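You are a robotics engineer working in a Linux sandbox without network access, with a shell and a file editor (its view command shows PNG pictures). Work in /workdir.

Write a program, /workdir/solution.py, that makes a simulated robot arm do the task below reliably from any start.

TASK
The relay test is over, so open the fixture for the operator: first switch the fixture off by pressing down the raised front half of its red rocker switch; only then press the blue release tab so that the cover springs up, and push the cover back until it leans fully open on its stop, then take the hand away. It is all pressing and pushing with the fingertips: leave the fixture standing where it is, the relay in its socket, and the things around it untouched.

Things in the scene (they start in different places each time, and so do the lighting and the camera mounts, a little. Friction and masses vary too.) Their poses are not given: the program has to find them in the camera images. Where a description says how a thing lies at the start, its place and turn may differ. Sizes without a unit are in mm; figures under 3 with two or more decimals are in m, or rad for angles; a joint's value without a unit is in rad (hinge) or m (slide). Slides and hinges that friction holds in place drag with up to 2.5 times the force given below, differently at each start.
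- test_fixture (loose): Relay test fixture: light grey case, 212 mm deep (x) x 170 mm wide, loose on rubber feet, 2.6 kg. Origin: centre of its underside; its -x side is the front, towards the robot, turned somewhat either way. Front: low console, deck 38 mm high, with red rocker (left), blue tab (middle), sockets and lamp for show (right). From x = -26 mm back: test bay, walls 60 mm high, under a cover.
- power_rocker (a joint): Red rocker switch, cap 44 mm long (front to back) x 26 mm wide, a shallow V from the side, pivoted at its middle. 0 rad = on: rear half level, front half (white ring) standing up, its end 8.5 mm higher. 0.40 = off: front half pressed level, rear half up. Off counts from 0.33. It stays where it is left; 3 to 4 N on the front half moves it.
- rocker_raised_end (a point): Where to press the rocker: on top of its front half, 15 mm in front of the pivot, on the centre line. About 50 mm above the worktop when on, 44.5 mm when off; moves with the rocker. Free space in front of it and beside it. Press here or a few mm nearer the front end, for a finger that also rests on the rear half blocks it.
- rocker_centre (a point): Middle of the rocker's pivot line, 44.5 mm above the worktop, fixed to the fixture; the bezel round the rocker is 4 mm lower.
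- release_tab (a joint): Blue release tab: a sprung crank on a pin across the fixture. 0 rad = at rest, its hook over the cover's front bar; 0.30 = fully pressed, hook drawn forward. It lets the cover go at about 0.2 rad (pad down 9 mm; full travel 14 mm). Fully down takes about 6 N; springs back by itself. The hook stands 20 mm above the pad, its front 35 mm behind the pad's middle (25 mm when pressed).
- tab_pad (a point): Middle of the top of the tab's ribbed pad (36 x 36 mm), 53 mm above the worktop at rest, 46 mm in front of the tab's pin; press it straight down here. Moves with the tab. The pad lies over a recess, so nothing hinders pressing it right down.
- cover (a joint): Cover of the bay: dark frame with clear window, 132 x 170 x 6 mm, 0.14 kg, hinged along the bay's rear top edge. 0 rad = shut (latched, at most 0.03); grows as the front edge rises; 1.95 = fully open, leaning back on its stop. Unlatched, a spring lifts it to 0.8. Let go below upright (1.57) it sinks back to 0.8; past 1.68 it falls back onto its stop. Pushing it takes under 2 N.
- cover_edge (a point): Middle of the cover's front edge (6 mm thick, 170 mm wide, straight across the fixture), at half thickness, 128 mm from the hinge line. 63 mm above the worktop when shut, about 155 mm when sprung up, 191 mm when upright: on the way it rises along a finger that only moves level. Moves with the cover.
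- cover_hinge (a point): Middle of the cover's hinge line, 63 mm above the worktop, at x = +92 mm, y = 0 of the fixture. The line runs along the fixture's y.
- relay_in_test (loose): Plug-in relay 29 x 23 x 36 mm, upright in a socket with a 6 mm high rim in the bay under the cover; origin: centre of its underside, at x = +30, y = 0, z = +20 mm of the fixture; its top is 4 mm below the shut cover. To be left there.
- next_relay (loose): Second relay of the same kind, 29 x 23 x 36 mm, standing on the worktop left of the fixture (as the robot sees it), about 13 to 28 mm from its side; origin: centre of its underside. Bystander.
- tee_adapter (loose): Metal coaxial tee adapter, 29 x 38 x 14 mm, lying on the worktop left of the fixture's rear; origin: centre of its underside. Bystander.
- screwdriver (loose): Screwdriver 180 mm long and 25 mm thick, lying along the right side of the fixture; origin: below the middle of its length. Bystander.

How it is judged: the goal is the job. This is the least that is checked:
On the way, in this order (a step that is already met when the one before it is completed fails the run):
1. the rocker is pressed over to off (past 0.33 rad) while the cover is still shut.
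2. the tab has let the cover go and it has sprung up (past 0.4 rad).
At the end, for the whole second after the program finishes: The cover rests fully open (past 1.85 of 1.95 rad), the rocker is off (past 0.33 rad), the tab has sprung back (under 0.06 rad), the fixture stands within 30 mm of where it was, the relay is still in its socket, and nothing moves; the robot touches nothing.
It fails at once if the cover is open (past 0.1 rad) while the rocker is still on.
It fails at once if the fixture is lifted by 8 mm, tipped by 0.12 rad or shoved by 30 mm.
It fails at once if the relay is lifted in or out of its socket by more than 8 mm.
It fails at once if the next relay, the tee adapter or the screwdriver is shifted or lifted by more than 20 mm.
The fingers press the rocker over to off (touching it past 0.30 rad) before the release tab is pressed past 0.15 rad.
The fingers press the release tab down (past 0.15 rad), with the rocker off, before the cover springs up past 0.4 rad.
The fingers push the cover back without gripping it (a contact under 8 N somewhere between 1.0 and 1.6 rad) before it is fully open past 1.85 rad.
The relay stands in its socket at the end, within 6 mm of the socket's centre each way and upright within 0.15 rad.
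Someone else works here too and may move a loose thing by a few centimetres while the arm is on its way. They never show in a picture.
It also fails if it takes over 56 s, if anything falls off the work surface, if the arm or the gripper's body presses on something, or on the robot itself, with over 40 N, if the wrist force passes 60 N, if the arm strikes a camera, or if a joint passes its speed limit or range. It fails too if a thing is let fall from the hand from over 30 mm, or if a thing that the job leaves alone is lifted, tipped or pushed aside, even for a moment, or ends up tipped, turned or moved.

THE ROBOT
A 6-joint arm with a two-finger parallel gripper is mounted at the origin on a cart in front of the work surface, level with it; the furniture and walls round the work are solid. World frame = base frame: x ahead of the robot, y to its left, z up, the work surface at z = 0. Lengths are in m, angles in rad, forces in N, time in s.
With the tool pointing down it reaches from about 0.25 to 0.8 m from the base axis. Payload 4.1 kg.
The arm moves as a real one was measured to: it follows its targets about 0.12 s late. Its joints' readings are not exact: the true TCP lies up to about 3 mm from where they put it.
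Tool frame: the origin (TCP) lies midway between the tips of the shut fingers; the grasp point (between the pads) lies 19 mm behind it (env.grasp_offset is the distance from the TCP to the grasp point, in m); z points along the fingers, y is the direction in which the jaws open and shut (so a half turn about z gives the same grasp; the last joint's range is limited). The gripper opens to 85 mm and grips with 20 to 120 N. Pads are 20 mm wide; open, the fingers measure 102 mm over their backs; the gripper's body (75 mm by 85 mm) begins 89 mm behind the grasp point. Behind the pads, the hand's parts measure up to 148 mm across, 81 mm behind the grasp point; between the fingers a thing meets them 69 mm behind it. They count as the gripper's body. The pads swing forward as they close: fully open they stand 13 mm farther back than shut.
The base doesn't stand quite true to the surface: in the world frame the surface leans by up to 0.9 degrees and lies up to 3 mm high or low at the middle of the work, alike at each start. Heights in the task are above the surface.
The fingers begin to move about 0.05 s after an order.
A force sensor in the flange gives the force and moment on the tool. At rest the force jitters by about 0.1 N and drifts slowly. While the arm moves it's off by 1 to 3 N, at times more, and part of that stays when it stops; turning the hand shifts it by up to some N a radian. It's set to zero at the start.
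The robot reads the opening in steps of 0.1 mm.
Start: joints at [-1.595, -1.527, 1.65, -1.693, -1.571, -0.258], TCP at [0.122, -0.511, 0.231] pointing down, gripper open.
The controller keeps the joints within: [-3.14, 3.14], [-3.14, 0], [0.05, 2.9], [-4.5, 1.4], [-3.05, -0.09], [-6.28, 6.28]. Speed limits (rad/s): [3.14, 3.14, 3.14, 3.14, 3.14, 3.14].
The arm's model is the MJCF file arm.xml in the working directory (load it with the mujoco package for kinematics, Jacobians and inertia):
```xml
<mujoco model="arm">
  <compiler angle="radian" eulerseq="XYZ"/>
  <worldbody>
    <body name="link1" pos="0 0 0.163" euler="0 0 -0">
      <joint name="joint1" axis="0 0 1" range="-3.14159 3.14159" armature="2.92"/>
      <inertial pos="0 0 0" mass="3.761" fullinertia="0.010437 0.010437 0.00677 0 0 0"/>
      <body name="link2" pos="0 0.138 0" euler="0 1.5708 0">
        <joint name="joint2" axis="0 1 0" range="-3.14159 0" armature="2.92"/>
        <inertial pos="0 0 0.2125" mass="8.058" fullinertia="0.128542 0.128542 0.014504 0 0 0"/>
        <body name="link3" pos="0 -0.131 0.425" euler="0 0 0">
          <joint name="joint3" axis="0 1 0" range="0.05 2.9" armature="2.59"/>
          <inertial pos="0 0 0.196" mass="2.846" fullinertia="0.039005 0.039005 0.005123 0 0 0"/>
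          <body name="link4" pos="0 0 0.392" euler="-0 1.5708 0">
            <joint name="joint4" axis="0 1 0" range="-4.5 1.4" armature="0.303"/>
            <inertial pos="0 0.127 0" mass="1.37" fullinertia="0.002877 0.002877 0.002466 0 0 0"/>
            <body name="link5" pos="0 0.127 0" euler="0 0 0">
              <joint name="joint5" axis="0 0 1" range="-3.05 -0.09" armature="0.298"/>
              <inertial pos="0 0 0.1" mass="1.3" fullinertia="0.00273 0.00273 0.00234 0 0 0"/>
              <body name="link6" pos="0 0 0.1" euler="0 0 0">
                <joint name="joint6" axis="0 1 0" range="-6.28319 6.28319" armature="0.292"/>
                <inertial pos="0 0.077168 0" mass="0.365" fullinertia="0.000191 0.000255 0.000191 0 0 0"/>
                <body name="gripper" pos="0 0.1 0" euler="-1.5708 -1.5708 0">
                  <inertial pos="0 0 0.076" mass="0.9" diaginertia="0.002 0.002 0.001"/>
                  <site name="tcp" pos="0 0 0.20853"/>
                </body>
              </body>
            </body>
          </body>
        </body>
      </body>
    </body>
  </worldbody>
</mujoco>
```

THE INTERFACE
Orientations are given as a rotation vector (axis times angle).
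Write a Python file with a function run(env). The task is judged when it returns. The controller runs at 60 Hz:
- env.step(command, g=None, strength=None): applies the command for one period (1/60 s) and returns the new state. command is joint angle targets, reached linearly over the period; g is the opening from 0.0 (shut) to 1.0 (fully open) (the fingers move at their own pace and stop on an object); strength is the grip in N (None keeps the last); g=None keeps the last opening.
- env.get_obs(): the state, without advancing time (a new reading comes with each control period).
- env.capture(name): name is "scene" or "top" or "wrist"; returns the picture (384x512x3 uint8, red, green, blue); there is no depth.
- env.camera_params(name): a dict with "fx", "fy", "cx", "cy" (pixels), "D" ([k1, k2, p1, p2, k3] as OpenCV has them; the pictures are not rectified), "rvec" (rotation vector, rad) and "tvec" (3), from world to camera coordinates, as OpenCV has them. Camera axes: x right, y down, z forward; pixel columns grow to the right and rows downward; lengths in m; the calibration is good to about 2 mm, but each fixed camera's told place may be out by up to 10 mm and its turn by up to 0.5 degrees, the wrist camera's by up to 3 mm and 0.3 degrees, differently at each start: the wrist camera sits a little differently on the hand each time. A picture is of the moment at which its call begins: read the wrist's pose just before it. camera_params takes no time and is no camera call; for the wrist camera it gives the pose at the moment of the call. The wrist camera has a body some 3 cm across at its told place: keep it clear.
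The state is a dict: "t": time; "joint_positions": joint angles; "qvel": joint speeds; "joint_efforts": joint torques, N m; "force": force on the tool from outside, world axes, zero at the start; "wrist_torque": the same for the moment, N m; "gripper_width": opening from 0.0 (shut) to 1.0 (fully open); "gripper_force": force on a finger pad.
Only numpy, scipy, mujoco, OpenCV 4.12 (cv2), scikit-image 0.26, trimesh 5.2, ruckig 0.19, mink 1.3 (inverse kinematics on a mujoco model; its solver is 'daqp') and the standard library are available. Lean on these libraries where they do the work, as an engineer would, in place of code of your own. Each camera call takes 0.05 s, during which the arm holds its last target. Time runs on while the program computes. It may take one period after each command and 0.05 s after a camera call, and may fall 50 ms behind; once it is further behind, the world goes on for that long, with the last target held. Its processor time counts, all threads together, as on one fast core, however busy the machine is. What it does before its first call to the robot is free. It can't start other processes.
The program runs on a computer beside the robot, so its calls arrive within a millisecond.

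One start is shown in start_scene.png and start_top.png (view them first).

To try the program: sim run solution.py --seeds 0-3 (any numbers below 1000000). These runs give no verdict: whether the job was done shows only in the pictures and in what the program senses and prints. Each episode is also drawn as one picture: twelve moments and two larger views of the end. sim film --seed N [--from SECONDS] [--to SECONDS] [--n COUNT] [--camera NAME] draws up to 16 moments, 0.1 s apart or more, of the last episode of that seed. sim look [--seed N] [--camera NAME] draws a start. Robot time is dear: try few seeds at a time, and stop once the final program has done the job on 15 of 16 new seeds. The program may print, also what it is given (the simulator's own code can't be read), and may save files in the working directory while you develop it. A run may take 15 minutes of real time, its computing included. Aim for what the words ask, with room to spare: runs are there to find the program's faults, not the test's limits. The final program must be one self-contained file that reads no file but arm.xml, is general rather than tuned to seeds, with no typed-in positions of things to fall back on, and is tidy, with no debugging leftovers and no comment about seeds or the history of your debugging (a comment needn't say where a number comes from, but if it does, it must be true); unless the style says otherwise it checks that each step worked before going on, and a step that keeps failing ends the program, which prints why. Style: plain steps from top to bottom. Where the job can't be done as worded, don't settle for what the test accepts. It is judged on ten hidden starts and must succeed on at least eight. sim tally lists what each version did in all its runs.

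View /workdir/start_scene.png

View /workdir/start_top.png

```bash
cd /workdir; ls -la; cat arm.xml; sim --help; nproc
```

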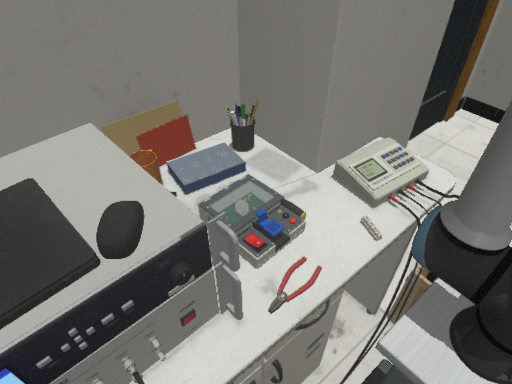

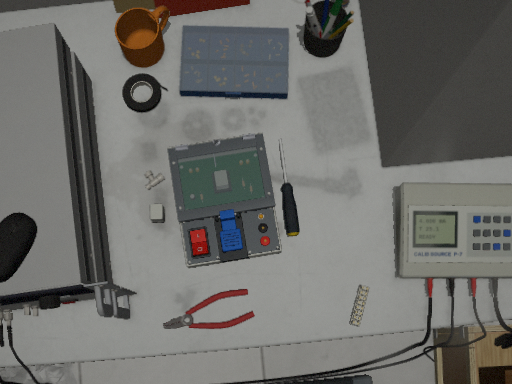

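```text
total 608
drwxr-xr-x  3 agent agent   4096 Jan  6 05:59 .
drwxr-xr-x 23 root  root    4096 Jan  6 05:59 ..
-rw-r--r--  1 agent agent   1909 Jan  1  1970 arm.xml
drwxr-xr-x  2 agent agent   4096 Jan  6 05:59 pics
-rw-r--r--  1 agent agent 317957 Jan  1  1970 start_scene.png
-rw-r--r--  1 agent agent 285560 Jan  1  1970 start_top.png
<mujoco model="arm">
  <compiler angle="radian" eulerseq="XYZ"/>
  <worldbody>
    <body name="link1" pos="0 0 0.163" euler="0 0 -0">
      <joint name="joint1" axis="0 0 1" range="-3.14159 3.14159" armature="2.92"/>
      <inertial pos="0 0 0" mass="3.761" fullinertia="0.010437 0.010437 0.00677 0 0 0"/>
      <body name="link2" pos="0 0.138 0" euler="0 1.5708 0">
        <joint name="joint2" axis="0 1 0" range="-3.14159 0" armature="2.92"/>
        <inertial pos="0 0 0.2125" mass="8.058" fullinertia="0.128542 0.128542 0.014504 0 0 0"/>
        <body name="link3" pos="0 -0.131 0.425" euler="0 0 0">
          <joint name="joint3" axis="0 1 0" range="0.05 2.9" armature="2.59"/>
          <inertial pos="0 0 0.196" mass="2.846" fullinertia="0.039005 0.039005 0.005123 0 0 0"/>
          <body name="link4" pos="0 0 0.392" euler="-0 1.5708 0">
            <joint name="joint4" axis="0 1 0" range="-4.5 1.4" armature="0.303"/>
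            <inertial pos="0 0.127 0" mass="1.37" fullinertia="0.002877 0.002877 0.002466 0 0 0"/>
            <body name="link5" pos="0 0.127 0" euler="0 0 0">
              <joint name="joint5" axis="0 0 1" range="-3.05 -0.09" armature="0.298"/>
              <inertial pos="0 0 0.1" mass="1.3" fullinertia="0.00273 0.00273 0.00234 0 0 0"/>
              <body name="link6" pos="0 0 0.1" euler="0 0 0">
                <joint name="joint6" axis="0 1 0" range="-6.28319 6.28319" armature="0.292"/>
                <inertial pos="0 0.077168 0" mass="0.365" fullinertia="0.000191 0.000255 0.000191 0 0 0"/>
                <body name="gripper" pos="0 0.1 0" euler="-1.5708 -1.5708 0">
                  <inertial pos="0 0 0.076" mass="0.9" diaginertia="0.002 0.002 0.001"/>
                  <site name="tcp" pos="0 0 0.20853"/>
                </body>
              </body>
            </body>
          </body>
        </body>
      </body>
    </body>
  </worldbody>
</mujoco>usage: sim [-h] {run,look,film,tally} ...

positional arguments:
  {run,look,film,tally}

options:
  -h, --help            show this help message and exit
4
```

```bash
cd /workdir; sim run --help; sim look --help; sim film --help; ls pics; for s in 1 2 3; do sim look --seed $s; done; sim look --seed 1 --camera wrist; ls pics
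```

```text
usage: sim run [-h] [--seeds SEEDS] [--film] program

positional arguments:
  program

options:
  -h, --help     show this help message and exit
  --seeds SEEDS
  --film
usage: sim look [-h] [--seed SEED] [--camera CAMERA]

options:
  -h, --help       show this help message and exit
  --seed SEED
  --camera CAMERA
usage: sim film [-h] [--seed SEED] [--from START] [--to STOP] [--n N]
                [--camera CAMERA]

options:
  -h, --help       show this help message and exit
  --seed SEED
  --from START
  --to STOP
  --n N
  --camera CAMERA
picture: /workdir/pics/look_1.png
picture: /workdir/pics/look_2.png
picture: /workdir/pics/look_3.png
picture: /workdir/pics/look_4.png
look_1.png
look_2.png
look_3.png
look_4.png
```

View /workdir/pics/look_1.png

View /workdir/pics/look_2.png

View /workdir/pics/look_4.png

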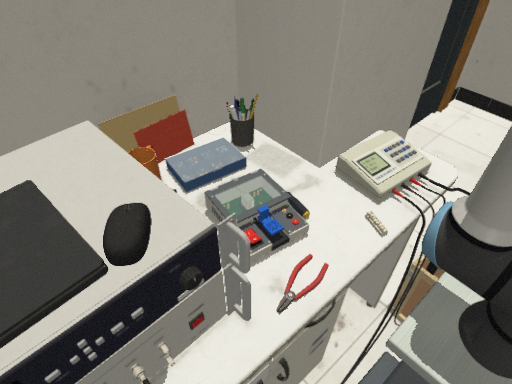

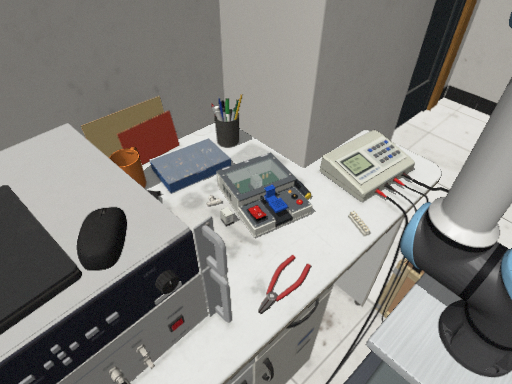

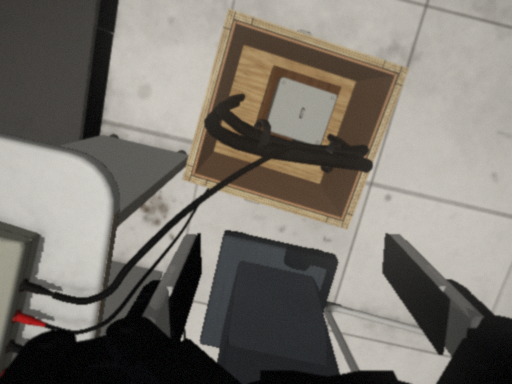

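```bash
cd /workdir; mkdir -p dev; cat > dev/p0.py <<'E'
import numpy as np, cv2, pickle, time, os
def run(env):
    o=env.get_obs(); print(o)
    d={'obs':o}
    for n in ['scene','top','wrist']:
        p=env.camera_params(n); im=env.capture(n); d[n]=(p,im)
        R=cv2.Rodrigues(np.array(p['rvec'],float))[0]
        print(n,p,'C',-R.T@np.array(p['tvec']),'\n',R.T.round(3))
    print(env.grasp_offset, [a for a in dir(env) if not a.startswith('_')])
    pickle.dump(d,open('/workdir/dev/p0_%d.pkl'%int(time.time()*1000),'wb'))
E
sim run dev/p0.py --seeds 0-5; ls dev pics
```

```text
seed 0: ran (1.45 s)
  peaks (forces smoothed over 0.04 s; joint_speed as a share of its limit): {'wrist_N': 0.03, 'joint_speed': 0.0}
  printed:
    {'t': 0.0, 'joint_positions': array([-1.595112, -1.527108,  1.649616, -1.6932  , -1.5708  , -0.25812 ]), 'qvel': array([ 0.00113353, -0.00069904, -0.00188597, -0.00099935, -0.00185599,
            0.00012657]), 'joint_efforts': array([ 2.72267315e-01, -2.46274499e+01, -2.29581796e+01, -2.55882966e+00,
            9.21284577e-03,  1.64689100e-02]), 'force': array([0., 0., 0.]), 'wrist_torque': array([-3.62051174e-05, -5.09417568e-04,  3.08151985e-04]), 'gripper_force': 0.0, 'gripper_width': 0.9993793911007026}
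    scene {'fx': 344.2991105006332, 'fy': 344.2991105006332, 'cx': 251.74170400927687, 'cy': 195.3102793873863, 'D': array([-0.05488065,  0.        ,  0.        ,  0.        ,  0.        ]), 'rvec': array([ 1.00576362, -2.44336937,  1.01562567]), 'tvec': array([0.44838215, 0.25639486, 0.65801968])} C [0.10428899 0.51513198 0.65079769] 
     [[-0.706 -0.489  0.513]
     [-0.708  0.502 -0.496]
     [-0.015 -0.713 -0.701]]
    top {'fx': 755.1453529417569, 'fy': 755.1453529417569, 'cx': 248.5994955020149, 'cy': 183.72638485297858, 'D': array([-0.18362601,  0.        ,  0.        ,  0.        ,  0.        ]), 'rvec': array([ 2.1224157 , -2.12345375,  0.19548225]), 'tvec': array([0.13518512, 0.57016316, 1.27918006])} C [0.32395285 0.13197004 1.36282835] 
     [[-0.    -0.983  0.185]
     [-1.     0.001  0.002]
     [-0.002 -0.185 -0.983]]
    wrist {'fx': 398.5151584991245, 'fy': 398.5151584991245, 'cx': 258.6080990146671, 'cy': 191.41189402314714, 'D': array([0.00588911, 0.        , 0.        , 0.        , 0.        ]), 'rvec': array([-0.36081357,  3.06928904,  0.37362568]), 'tvec': array([0.01740579, 0.47885928, 0.55087265])} C [ 0.15560388 -0.57668923  0.41986524] 
     [[-0.973 -0.225 -0.056]
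     [-0.232  0.944  0.233]
     [ 0.     0.24  -0.971]]
    0.0188 ['IKError', 'camera_params', 'capture', 'get_obs', 'grasp_offset', 'step']
seed 1: ran (1.45 s)
  peaks (forces smoothed over 0.04 s; joint_speed as a share of its limit): {'wrist_N': 0.03, 'joint_speed': 0.0}
  printed:
    {'t': 0.0, 'joint_positions': array([-1.5951  , -1.527096,  1.649604, -1.6932  , -1.5708  , -0.258096]), 'qvel': array([-0.00035234,  0.0003484 , -0.00156906, -0.00019451,  0.00227874,
            0.00200141]), 'joint_efforts': array([  0.28121989, -24.68158608, -22.93774674,  -2.55269868,
             0.05483316,   0.03840026]), 'force': array([0., 0., 0.]), 'wrist_torque': array([0.00590444, 0.00393607, 0.00222486]), 'gripper_force': 0.0, 'gripper_width': 0.9993793911007026}
    scene {'fx': 344.2991105006332, 'fy': 344.2991105006332, 'cx': 251.74170400927687, 'cy': 195.3102793873863, 'D': array([-0.05488065,  0.        ,  0.        ,  0.        ,  0.        ]), 'rvec': array([ 1.08263925, -2.39795744,  1.01090579]), 'tvec': array([0.48313024, 0.28221617, 0.64001241])} C [0.1221756  0.53469062 0.64950424] 
     [[-0.661 -0.523  0.538]
     [-0.751  0.462 -0.473]
     [-0.002 -0.716 -0.698]]
    top {'fx': 755.1453529417569, 'fy': 755.1453529417569, 'cx': 248.5994955020149, 'cy': 183.72638485297858, 'D': array([-0.18362601,  0.        ,  0.        ,  0.        ,  0.        ]), 'rvec': array([ 2.11567416, -2.1566478 ,  0.1711446 ]), 'tvec': array([0.13342928, 0.53031285, 1.28614062])} C [0.31868879 0.12282312 1.35519177] 
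     [[-0.019 -0.987  0.161]
     [-1.     0.019  0.   ]
     [-0.003 -0.161 -0.987]]
    wrist {'fx': 398.5151584991245, 'fy': 398.5151584991245, 'cx': 258.6080990146671, 'cy': 191.41189402314714, 'D': array([0.00588911, 0.        , 0.        , 0.        , 0.        ]), 'rvec': array([-0.36081357,  3.06928904,  0.37362568]), 'tvec': array([0.01740524, 0.47885905, 0.55087335])} C [ 0.15560333 -0.57668929  0.41986598] 
     [[-0.973 -0.225 -0.056]
     [-0.232  0.944  0.233]
     [ 0.     0.24  -0.971]]
    0.0188 ['IKError', 'camera_params', 'capture', 'get_obs', 'grasp_offset', 'step']
seed 2: ran (1.45 s)
  peaks (forces smoothed over 0.04 s; joint_speed as a share of its limit): {'wrist_N': 0.03, 'joint_speed': 0.0}
  printed:
    {'t': 0.0, 'joint_positions': array([-1.595088, -1.527096,  1.649604, -1.6932  , -1.570812, -0.258084]), 'qvel': array([-0.00062029, -0.00099314,  0.00163218,  0.00067017,  0.00123759,
           -0.00145338]), 'joint_efforts': array([ 2.72415624e-01, -2.47179770e+01, -2.29597930e+01, -2.55965267e+00,
            1.29588855e-02, -2.97829177e-02]), 'force': array([0., 0., 0.]), 'wrist_torque': array([-9.06398420e-05,  8.57786030e-04,  6.46850828e-04]), 'gripper_force': 0.0, 'gripper_width': 0.9993793911007026}
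    scene {'fx': 344.2991105006332, 'fy': 344.2991105006332, 'cx': 251.74170400927687, 'cy': 195.3102793873863, 'D': array([-0.05488065,  0.        ,  0.        ,  0.        ,  0.        ]), 'rvec': array([ 1.06883243, -2.41894095,  1.0123732 ]), 'tvec': array([0.44698249, 0.2728456 , 0.65840402])} C [0.09839913 0.51803433 0.65550894] 
     [[-0.674 -0.52   0.524]
     [-0.739  0.472 -0.481]
     [ 0.003 -0.711 -0.703]]
    top {'fx': 755.1453529417569, 'fy': 755.1453529417569, 'cx': 248.5994955020149, 'cy': 183.72638485297858, 'D': array([-0.18362601,  0.        ,  0.        ,  0.        ,  0.        ]), 'rvec': array([ 2.08767216, -2.1533067 ,  0.18289065]), 'tvec': array([0.14119807, 0.55217587, 1.30829211])} C [0.30887395 0.11323839 1.38860984] 
     [[-0.03  -0.983  0.182]
     [-0.999  0.032  0.008]
     [-0.014 -0.182 -0.983]]
    wrist {'fx': 398.5151584991245, 'fy': 398.5151584991245, 'cx': 258.6080990146671, 'cy': 191.41189402314714, 'D': array([0.00588911, 0.        , 0.        , 0.        , 0.        ]), 'rvec': array([-0.36081357,  3.06928904,  0.37362568]), 'tvec': array([0.01740672, 0.47885867, 0.5508731 ])} C [ 0.15560466 -0.57668853  0.41986582] 
     [[-0.973 -0.225 -0.056]
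     [-0.232  0.944  0.233]
     [ 0.     0.24  -0.971]]
    0.0188 ['IKError', 'camera_params', 'capture', 'get_obs', 'grasp_offset', 'step']
seed 3: ran (1.45 s)
  peaks (forces smoothed over 0.04 s; joint_speed as a share of its limit): {'wrist_N': 0.03, 'joint_speed': 0.0}
  printed:
    {'t': 0.0, 'joint_positions': array([-1.5951  , -1.527096,  1.649604, -1.6932  , -1.570788, -0.258096]), 'qvel': array([-0.00097415,  0.0010432 ,  0.00050094,  0.00109789, -0.00048885,
           -0.00094879]), 'joint_efforts': array([ 2.37862339e-01, -2.47791174e+01, -2.29690937e+01, -2.51333615e+00,
            3.24403347e-02, -5.96504964e-03]), 'force': array([0., 0., 0.]), 'wrist_torque': array([-0.00464824,  0.00072804,  0.00354347]), 'gripper_force': 0.0, 'gripper_width': 0.9993793911007026}
    scene {'fx': 344.2991105006332, 'fy': 344.2991105006332, 'cx': 251.74170400927687, 'cy': 195.3102793873863, 'D': array([-0.05488065,  0.        ,  0.        ,  0.        ,  0.        ]), 'rvec': array([ 1.1149046 , -2.3998659 ,  1.02128233]), 'tvec': array([0.45869403, 0.29393477, 0.65746567])} C [0.10930866 0.53059391 0.65998537] 
     [[-0.652 -0.542  0.531]
     [-0.758  0.445 -0.477]
     [ 0.022 -0.713 -0.701]]
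    top {'fx': 755.1453529417569, 'fy': 755.1453529417569, 'cx': 248.5994955020149, 'cy': 183.72638485297858, 'D': array([-0.18362601,  0.        ,  0.        ,  0.        ,  0.        ]), 'rvec': array([ 2.11692298, -2.14421581,  0.17364374]), 'tvec': array([0.1268186 , 0.5494651 , 1.30798117])} C [0.32358551 0.11308783 1.3825025 ] 
     [[-0.012 -0.986  0.168]
     [-1.     0.013  0.005]
     [-0.007 -0.168 -0.986]]
    wrist {'fx': 398.5151584991245, 'fy': 398.5151584991245, 'cx': 258.6080990146671, 'cy': 191.41189402314714, 'D': array([0.00588911, 0.        , 0.        , 0.        , 0.        ]), 'rvec': array([-0.36081357,  3.06928904,  0.37362568]), 'tvec': array([0.0174062 , 0.47885883, 0.55087314])} C [ 0.1556042  -0.57668882  0.41986583] 
     [[-0.973 -0.225 -0.056]
     [-0.232  0.944  0.233]
     [ 0.     0.24  -0.971]]
    0.0188 ['IKError', 'camera_params', 'capture', 'get_obs', 'grasp_offset', 'step']
seed 4: ran (1.45 s)
  peaks (forces smoothed over 0.04 s; joint_speed as a share of its limit): {'wrist_N': 0.03, 'joint_speed': 0.0}
  printed:
    {'t': 0.0, 'joint_positions': array([-1.5951  , -1.527096,  1.649604, -1.693188, -1.5708  , -0.258096]), 'qvel': array([-0.00017578,  0.00047844, -0.00034538, -0.00106419, -0.0010561 ,
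            0.00063769]), 'joint_efforts': array([ 2.65215855e-01, -2.47500089e+01, -2.29692786e+01, -2.54328102e+00,
           -2.39618608e-02, -2.26361962e-02]), 'force': array([0., 0., 0.]), 'wrist_torque': array([ 0.00082456, -0.0015422 ,  0.00721676]), 'gripper_force': 0.0, 'gripper_width': 0.9993793911007026}
    scene {'fx': 344.2991105006332, 'fy': 344.2991105006332, 'cx': 251.74170400927687, 'cy': 195.3102793873863, 'D': array([-0.05488065,  0.        ,  0.        ,  0.        ,  0.        ]), 'rvec': array([ 1.07121061, -2.43106767,  1.01539317]), 'tvec': array([0.4667055 , 0.28247245, 0.68036646])} C [0.11555064 0.54012552 0.67484493] 
     [[-0.679 -0.525  0.514]
     [-0.734  0.473 -0.487]
     [ 0.012 -0.707 -0.707]]
    top {'fx': 755.1453529417569, 'fy': 755.1453529417569, 'cx': 248.5994955020149, 'cy': 183.72638485297858, 'D': array([-0.18362601,  0.        ,  0.        ,  0.        ,  0.        ]), 'rvec': array([ 2.03727791, -2.20316168,  0.19704394]), 'tvec': array([0.15814447, 0.5572277 , 1.26686073])} C [0.32163611 0.12047193 1.34999453] 
     [[-0.077 -0.979  0.187]
     [-0.997  0.078 -0.005]
     [-0.01  -0.186 -0.982]]
    wrist {'fx': 398.5151584991245, 'fy': 398.5151584991245, 'cx': 258.6080990146671, 'cy': 191.41189402314714, 'D': array([0.00588911, 0.        , 0.        , 0.        , 0.        ]), 'rvec': array([-0.36081357,  3.06928904,  0.37362568]), 'tvec': array([0.01740445, 0.47885921, 0.55087355])} C [ 0.1556026  -0.57668968  0.41986613] 
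     [[-0.973 -0.225 -0.056]
     [-0.232  0.944  0.233]
     [ 0.     0.24  -0.971]]
    0.0188 ['IKError', 'camera_params', 'capture', 'get_obs', 'grasp_offset', 'step']
seed 5: ran (1.45 s)
  peaks (forces smoothed over 0.04 s; joint_speed as a share of its limit): {'wrist_N': 0.03, 'joint_speed': 0.0}
  printed:
    {'t': 0.0, 'joint_positions': array([-1.5951  , -1.527108,  1.649604, -1.693212, -1.5708  , -0.258108]), 'qvel': array([ 6.42923003e-04,  2.23731634e-03, -7.81757556e-04, -2.02287278e-03,
            5.97861277e-04,  9.27860852e-05]), 'joint_efforts': array([ 2.69299431e-01, -2.48256737e+01, -2.30106292e+01, -2.52425290e+00,
           -3.50422586e-02,  1.91755526e-02]), 'force': array([0., 0., 0.]), 'wrist_torque': array([-0.00694534, -0.00244275, -0.00059253]), 'gripper_force': 0.0, 'gripper_width': 0.9993793911007026}
    scene {'fx': 344.2991105006332, 'fy': 344.2991105006332, 'cx': 251.74170400927687, 'cy': 195.3102793873863, 'D': array([-0.05488065,  0.        ,  0.        ,  0.        ,  0.        ]), 'rvec': array([ 1.06398245, -2.37210141,  1.05395888]), 'tvec': array([0.48403337, 0.29638563, 0.64116177])} C [0.11309585 0.54532197 0.65042635] 
     [[-0.664 -0.499  0.556]
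     [-0.747  0.446 -0.492]
     [-0.002 -0.743 -0.67 ]]
    top {'fx': 755.1453529417569, 'fy': 755.1453529417569, 'cx': 248.5994955020149, 'cy': 183.72638485297858, 'D': array([-0.18362601,  0.        ,  0.        ,  0.        ,  0.        ]), 'rvec': array([ 2.07423849, -2.16095147,  0.20235592]), 'tvec': array([0.1417951 , 0.55299649, 1.29827522])} C [0.2976936  0.11979351 1.38146934] 
     [[-0.04  -0.98   0.193]
     [-0.999  0.041 -0.001]
     [-0.007 -0.193 -0.981]]
    wrist {'fx': 398.5151584991245, 'fy': 398.5151584991245, 'cx': 258.6080990146671, 'cy': 191.41189402314714, 'D': array([0.00588911, 0.        , 0.        , 0.        , 0.        ]), 'rvec': array([-0.36081357,  3.06928904,  0.37362568]), 'tvec': array([0.01740716, 0.47885875, 0.5508727 ])} C [ 0.15560509 -0.57668841  0.41986542] 
     [[-0.973 -0.225 -0.056]
     [-0.232  0.944  0.233]
     [ 0.     0.24  -0.971]]
    0.0188 ['IKError', 'camera_params', 'capture', 'get_obs', 'grasp_offset', 'step']
6 run
dev:
p0.py
p0_1799215254682.pkl
p0_1799215254701.pkl
p0_1799215254862.pkl
p0_1799215257962.pkl
p0_1799215268799.pkl
p0_1799215268855.pkl

pics:
look_1.png
look_2.png
look_3.png
look_4.png
```

```bash
cd /workdir; cat > dev/v0.py <<'E'
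import numpy as np, cv2, pickle, glob
fs=sorted(glob.glob('dev/p0_*.pkl'))
ims=[];orth=[]
for f in fs:
    d=pickle.load(open(f,'rb')); p,im=d['top']; ims.append(im)
    K=np.array([[p['fx'],0,p['cx']],[0,p['fy'],p['cy']],[0,0,1]])
    xs=np.arange(0.95,0.25,-0.001); ys=np.arange(0.55,-0.35,-0.001)
    X,Y=np.meshgrid(xs,ys,indexing='ij')
    P=np.stack([X,Y,0*X+0.045],-1).reshape(-1,3)
    uv=cv2.projectPoints(P,p['rvec'],p['tvec'],K,p['D'])[0].reshape(*X.shape,2).astype(np.float32)
    o=cv2.remap(im,uv[...,0],uv[...,1],cv2.INTER_CUBIC)
    for x in np.arange(0.3,0.95,0.1): r=int((0.95-x)*1000); cv2.line(o,(0,r),(899,r),(255,255,0),1); cv2.putText(o,'%.1f'%x,(0,r),0,0.5,(255,255,0))
    for y in np.arange(-0.3,0.55,0.1): r=int((0.55-y)*1000); cv2.line(o,(r,0),(r,699),(255,255,0),1); cv2.putText(o,'%.1f'%y,(r,15),0,0.5,(255,255,0))
    orth.append(o)
cv2.imwrite('dev/a.png',np.vstack([np.hstack(ims[:3]),np.hstack(ims[3:])])[...,::-1])
cv2.imwrite('dev/b.png',np.hstack(orth[:2])[...,::-1])
E
python dev/v0.py
```

View /workdir/dev/a.png

View /workdir/dev/b.png

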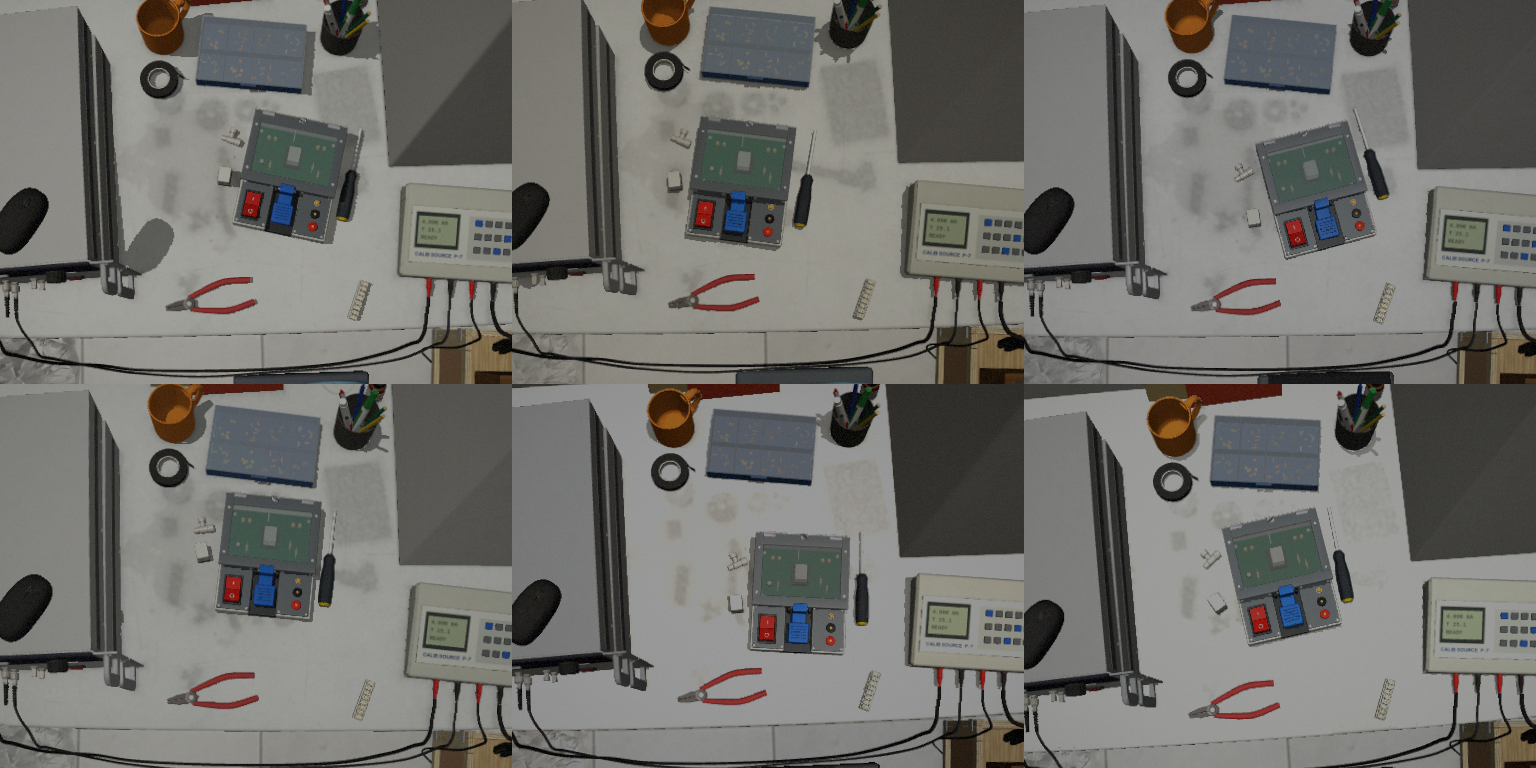

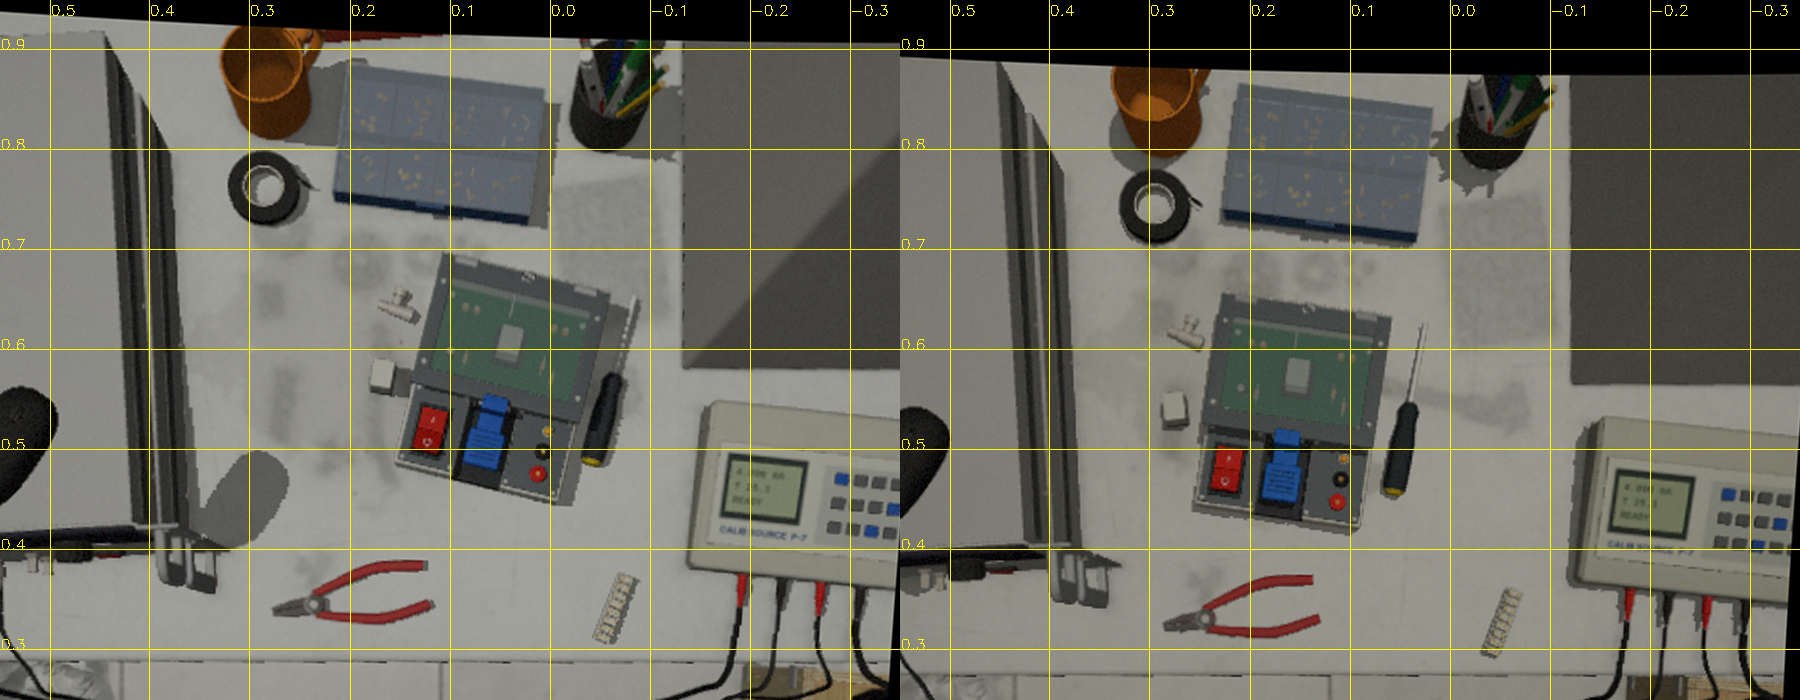

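```bash
cd /workdir; cat > dev/k0.py <<'E'
import numpy as np, cv2, pickle, glob, mujoco
m=mujoco.MjModel.from_xml_path('arm.xml'); d=mujoco.MjData(m)
D=pickle.load(open(sorted(glob.glob('dev/p0_*.pkl'))[0],'rb'))
d.qpos[:]=D['obs']['joint_positions']; mujoco.mj_kinematics(m,d)
R=d.site_xmat[0].reshape(3,3); p=d.site_xpos[0]; print(R.round(3),p)
c=D['wrist'][0]; Rc=cv2.Rodrigues(c['rvec'])[0]; C=-Rc.T@c['tvec']
print('cam in tool',R.T@(C-p)); print((R.T@Rc.T).round(3))
print(d.xpos.round(3))
E
python dev/k0.py; python -c "
import mink,inspect;print(inspect.signature(mink.solve_ik));print(inspect.signature(mink.FrameTask.__init__));print([x for x in dir(mink) if x[0]!='_'])"
```

```text
[[ 0.232 -0.973 -0.   ]
 [-0.973 -0.232  0.   ]
 [-0.    -0.    -1.   ]] [ 0.12162575 -0.51070079  0.23114848]
cam in tool [ 0.0720433  -0.0177688  -0.18872523]
[[ 0.    -0.971 -0.24 ]
 [ 1.     0.     0.001]
 [-0.    -0.24   0.971]]
[[ 0.     0.     0.   ]
 [ 0.     0.     0.163]
 [ 0.138 -0.003  0.163]
 [ 0.007 -0.019  0.588]
 [-0.003 -0.408  0.54 ]
 [ 0.124 -0.411  0.54 ]
 [ 0.122 -0.511  0.54 ]
 [ 0.122 -0.511  0.44 ]]
(configuration: mink.configuration.Configuration, tasks: Sequence[mink.tasks.task.BaseTask], dt: float, solver: str, damping: float = 1e-12, safety_break: bool = False, limits: Optional[Sequence[mink.limits.limit.Limit]] = None, constraints: Optional[Sequence[mink.tasks.task.Task]] = None, **kwargs) -> numpy.ndarray
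(self, frame_name: 'str | int', frame_type: 'str', position_cost: 'npt.ArrayLike', orientation_cost: 'npt.ArrayLike', gain: 'float' = 1.0, lm_damping: 'float' = 0.0)
['AxisAlignTask', 'CollisionAvoidanceLimit', 'ComTask', 'Configuration', 'ConfigurationLimit', 'Constraint', 'DampingTask', 'DofFreezingTask', 'EqualityConstraintTask', 'FRAME_TO_ENUM', 'FRAME_TO_JAC_FUNC', 'FRAME_TO_POS_ATTR', 'FRAME_TO_XMAT_ATTR', 'FrameTask', 'FreeJointVelocityLimit', 'IntegrationTimestepNotSet', 'InvalidConstraint', 'InvalidDamping', 'InvalidFrame', 'InvalidGain', 'InvalidKeyframe', 'InvalidMocapBody', 'InvalidTarget', 'KineticEnergyRegularizationTask', 'Limit', 'LimitDefinitionError', 'LookAtTask', 'MatrixLieGroup', 'MinkError', 'NoSolutionFound', 'NotWithinConfigurationLimits', 'Objective', 'PostureTask', 'RelativeFrameTask', 'SE3', 'SO3', 'SUPPORTED_FRAMES', 'TargetNotSet', 'Task', 'TaskDefinitionError', 'UnsupportedFrame', 'VelocityLimit', 'build_ik', 'configuration', 'constants', 'custom_configuration_vector', 'exceptions', 'get_body_geom_ids', 'get_body_joint_ids', 'get_freejoint_dims', 'get_subtree_body_ids', 'get_subtree_geom_ids', 'get_subtree_joint_ids', 'lie', 'limits', 'move_mocap_to_frame', 'solve_ik', 'tasks', 'utils']
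```

```bash
cd /workdir; cat > dev/p1.py <<'E'
import numpy as np, cv2, pickle, time, mujoco, mink
from ruckig import Ruckig, InputParameter, Trajectory
from scipy.spatial.transform import Rotation as Rot
DT=1/60
model=mujoco.MjModel.from_xml_path('arm.xml')
cfg=mink.Configuration(model); task=mink.FrameTask('tcp','site',1.0,1.0)
def ik(p,R,q):
    cfg.update(q); task.set_target(mink.SE3.from_rotation_and_translation(mink.SO3.from_matrix(R),p))
    for _ in range(50):
        cfg.integrate_inplace(mink.solve_ik(cfg,[task],1.0,'daqp',damping=1e-6),1.0)
        if np.linalg.norm(task.compute_error(cfg))<1e-5: break
    return cfg.q.copy()
def hand(yaw,tilt):
    return (Rot.from_euler('z',yaw)*Rot.from_euler('y',np.pi-tilt)).as_matrix()
def run(env):
    q=env.get_obs()['joint_positions'].copy()
    def movej(q1,v=1.0):
        nonlocal q
        i=InputParameter(6); i.current_position=q; i.target_position=q1
        i.max_velocity=[v]*5+[2*v]; i.max_acceleration=[2*v]*5+[4*v]; i.max_jerk=[15]*6
        t=Trajectory(6); Ruckig(6).calculate(i,t)
        for s in np.arange(DT,t.duration+DT,DT): env.step(np.array(t.at_time(min(s,t.duration))[0]),g=0.0)
        q=q1
        for _ in range(25): env.step(q)
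    log=[]
    def snap(tag):
        d={'tag':tag,'obs':env.get_obs()}
        for n in ['wrist','top','scene']:
            p=env.camera_params(n); d[n]=(p,env.capture(n))
        log.append(d)
    snap('start')
    p,im=log[0]['top']
    hsv=cv2.cvtColor(im,cv2.COLOR_RGB2HSV)
    m=((hsv[...,0]>100)&(hsv[...,0]<115)&(hsv[...,1]>170)&(hsv[...,2]>80)).astype(np.uint8)
    n,l,st,c=cv2.connectedComponentsWithStats(m); k=1+np.argmax(st[1:,4])
    K=np.array([[p['fx'],0,p['cx']],[0,p['fy'],p['cy']],[0,0,1]]); R=cv2.Rodrigues(p['rvec'])[0]; C=-R.T@p['tvec']
    r=R.T@np.append(cv2.undistortPoints(c[k].reshape(1,1,2),K,p['D']).ravel(),1); T=C+r*(0.055-C[2])/r[2]
    print('tab',T)
    assert 0.4<T[0]<0.6 and 0<T[1]<0.22
    qs=np.array([0,-1.6,1.7,-1.7,-1.57,-3.17])
    qa=ik(np.array([0.40,0.0,0.27]),hand(0,0),qs); print(qa)
    movej(qa); snap('via')
    for tag,dx,z,tilt in [('hi',0.05,0.2,0),('mid',0.02,0.12,0),('low',0.0,0.10,0),('tilt',-0.03,0.16,0.6),('tilt2',-0.03,0.22,0.6)]:
        movej(ik(np.array([T[0]+dx,T[1],z]),hand(0,tilt),q),0.7); snap(tag); print(tag,q.round(2),env.get_obs()['t'],env.get_obs()['force'],(env.get_obs()['joint_positions']-q).round(4))
    pickle.dump(log,open('/workdir/dev/p1_%d.pkl'%int(time.time()*1000),'wb'))
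E
sim run dev/p1.py --seeds 0; cat > dev/v1.py <<'E'
import numpy as np, cv2, pickle, glob
L=pickle.load(open(sorted(glob.glob('dev/p1_*.pkl'))[-1],'rb'))
ims=[d['wrist'][1] for d in L[1:]]
cv2.imwrite('dev/a.png',np.vstack([np.hstack(ims[:3]),np.hstack(ims[3:])])[...,::-1])
ims=[d['scene'][1] for d in L[4:]]+[d['top'][1] for d in L[4:]]
cv2.imwrite('dev/b.png',np.vstack([np.hstack(ims[:3]),np.hstack(ims[3:])])[...,::-1])
E
python dev/v1.py
```

View /workdir/dev/a.png

View /workdir/dev/b.png

```text
seed 0: ran (12.55 s)
  peaks (forces smoothed over 0.04 s; joint_speed as a share of its limit): {'wrist_N': 1.25, 'joint_speed': 0.63}
  printed:
    tab [0.52844603 0.10819933 0.055     ]
    [-0.34159664 -1.84495182  1.82862236 -1.55447541 -1.57079841 -3.48318563]
    hi [-0.04 -1.36  1.54 -1.75 -1.57 -3.19] 4.95 [  5.705767   -11.12271954  -0.05571092] [ 0. -0. -0.  0. -0. -0.]
    mid [-0.05 -1.38  1.78 -1.97 -1.57 -3.19] 6.4333 [  5.89035896 -11.13512638   0.07281403] [ 0.  0.  0.  0. -0.  0.]
    low [-0.05 -1.4   1.86 -2.03 -1.57 -3.19] 7.6 [  5.85703992 -11.09609854   0.11648059] [-0. -0.  0. -0. -0. -0.]
    tilt [-0.08 -1.79  2.39 -2.76 -1.53 -3.21] 9.8167 [  5.31978221 -10.98889067   3.88319532] [-0.  0.  0.  0.  0. -0.]
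    tilt2 [-0.08 -1.88  2.27 -2.56 -1.53 -3.21] 11.25 [  4.91072868 -11.13249908   3.98386404] [-0.  0. -0.  0. -0.  0.]
seed 0 drawn, picture: /workdir/pics/film_7_0.png
1 run
```

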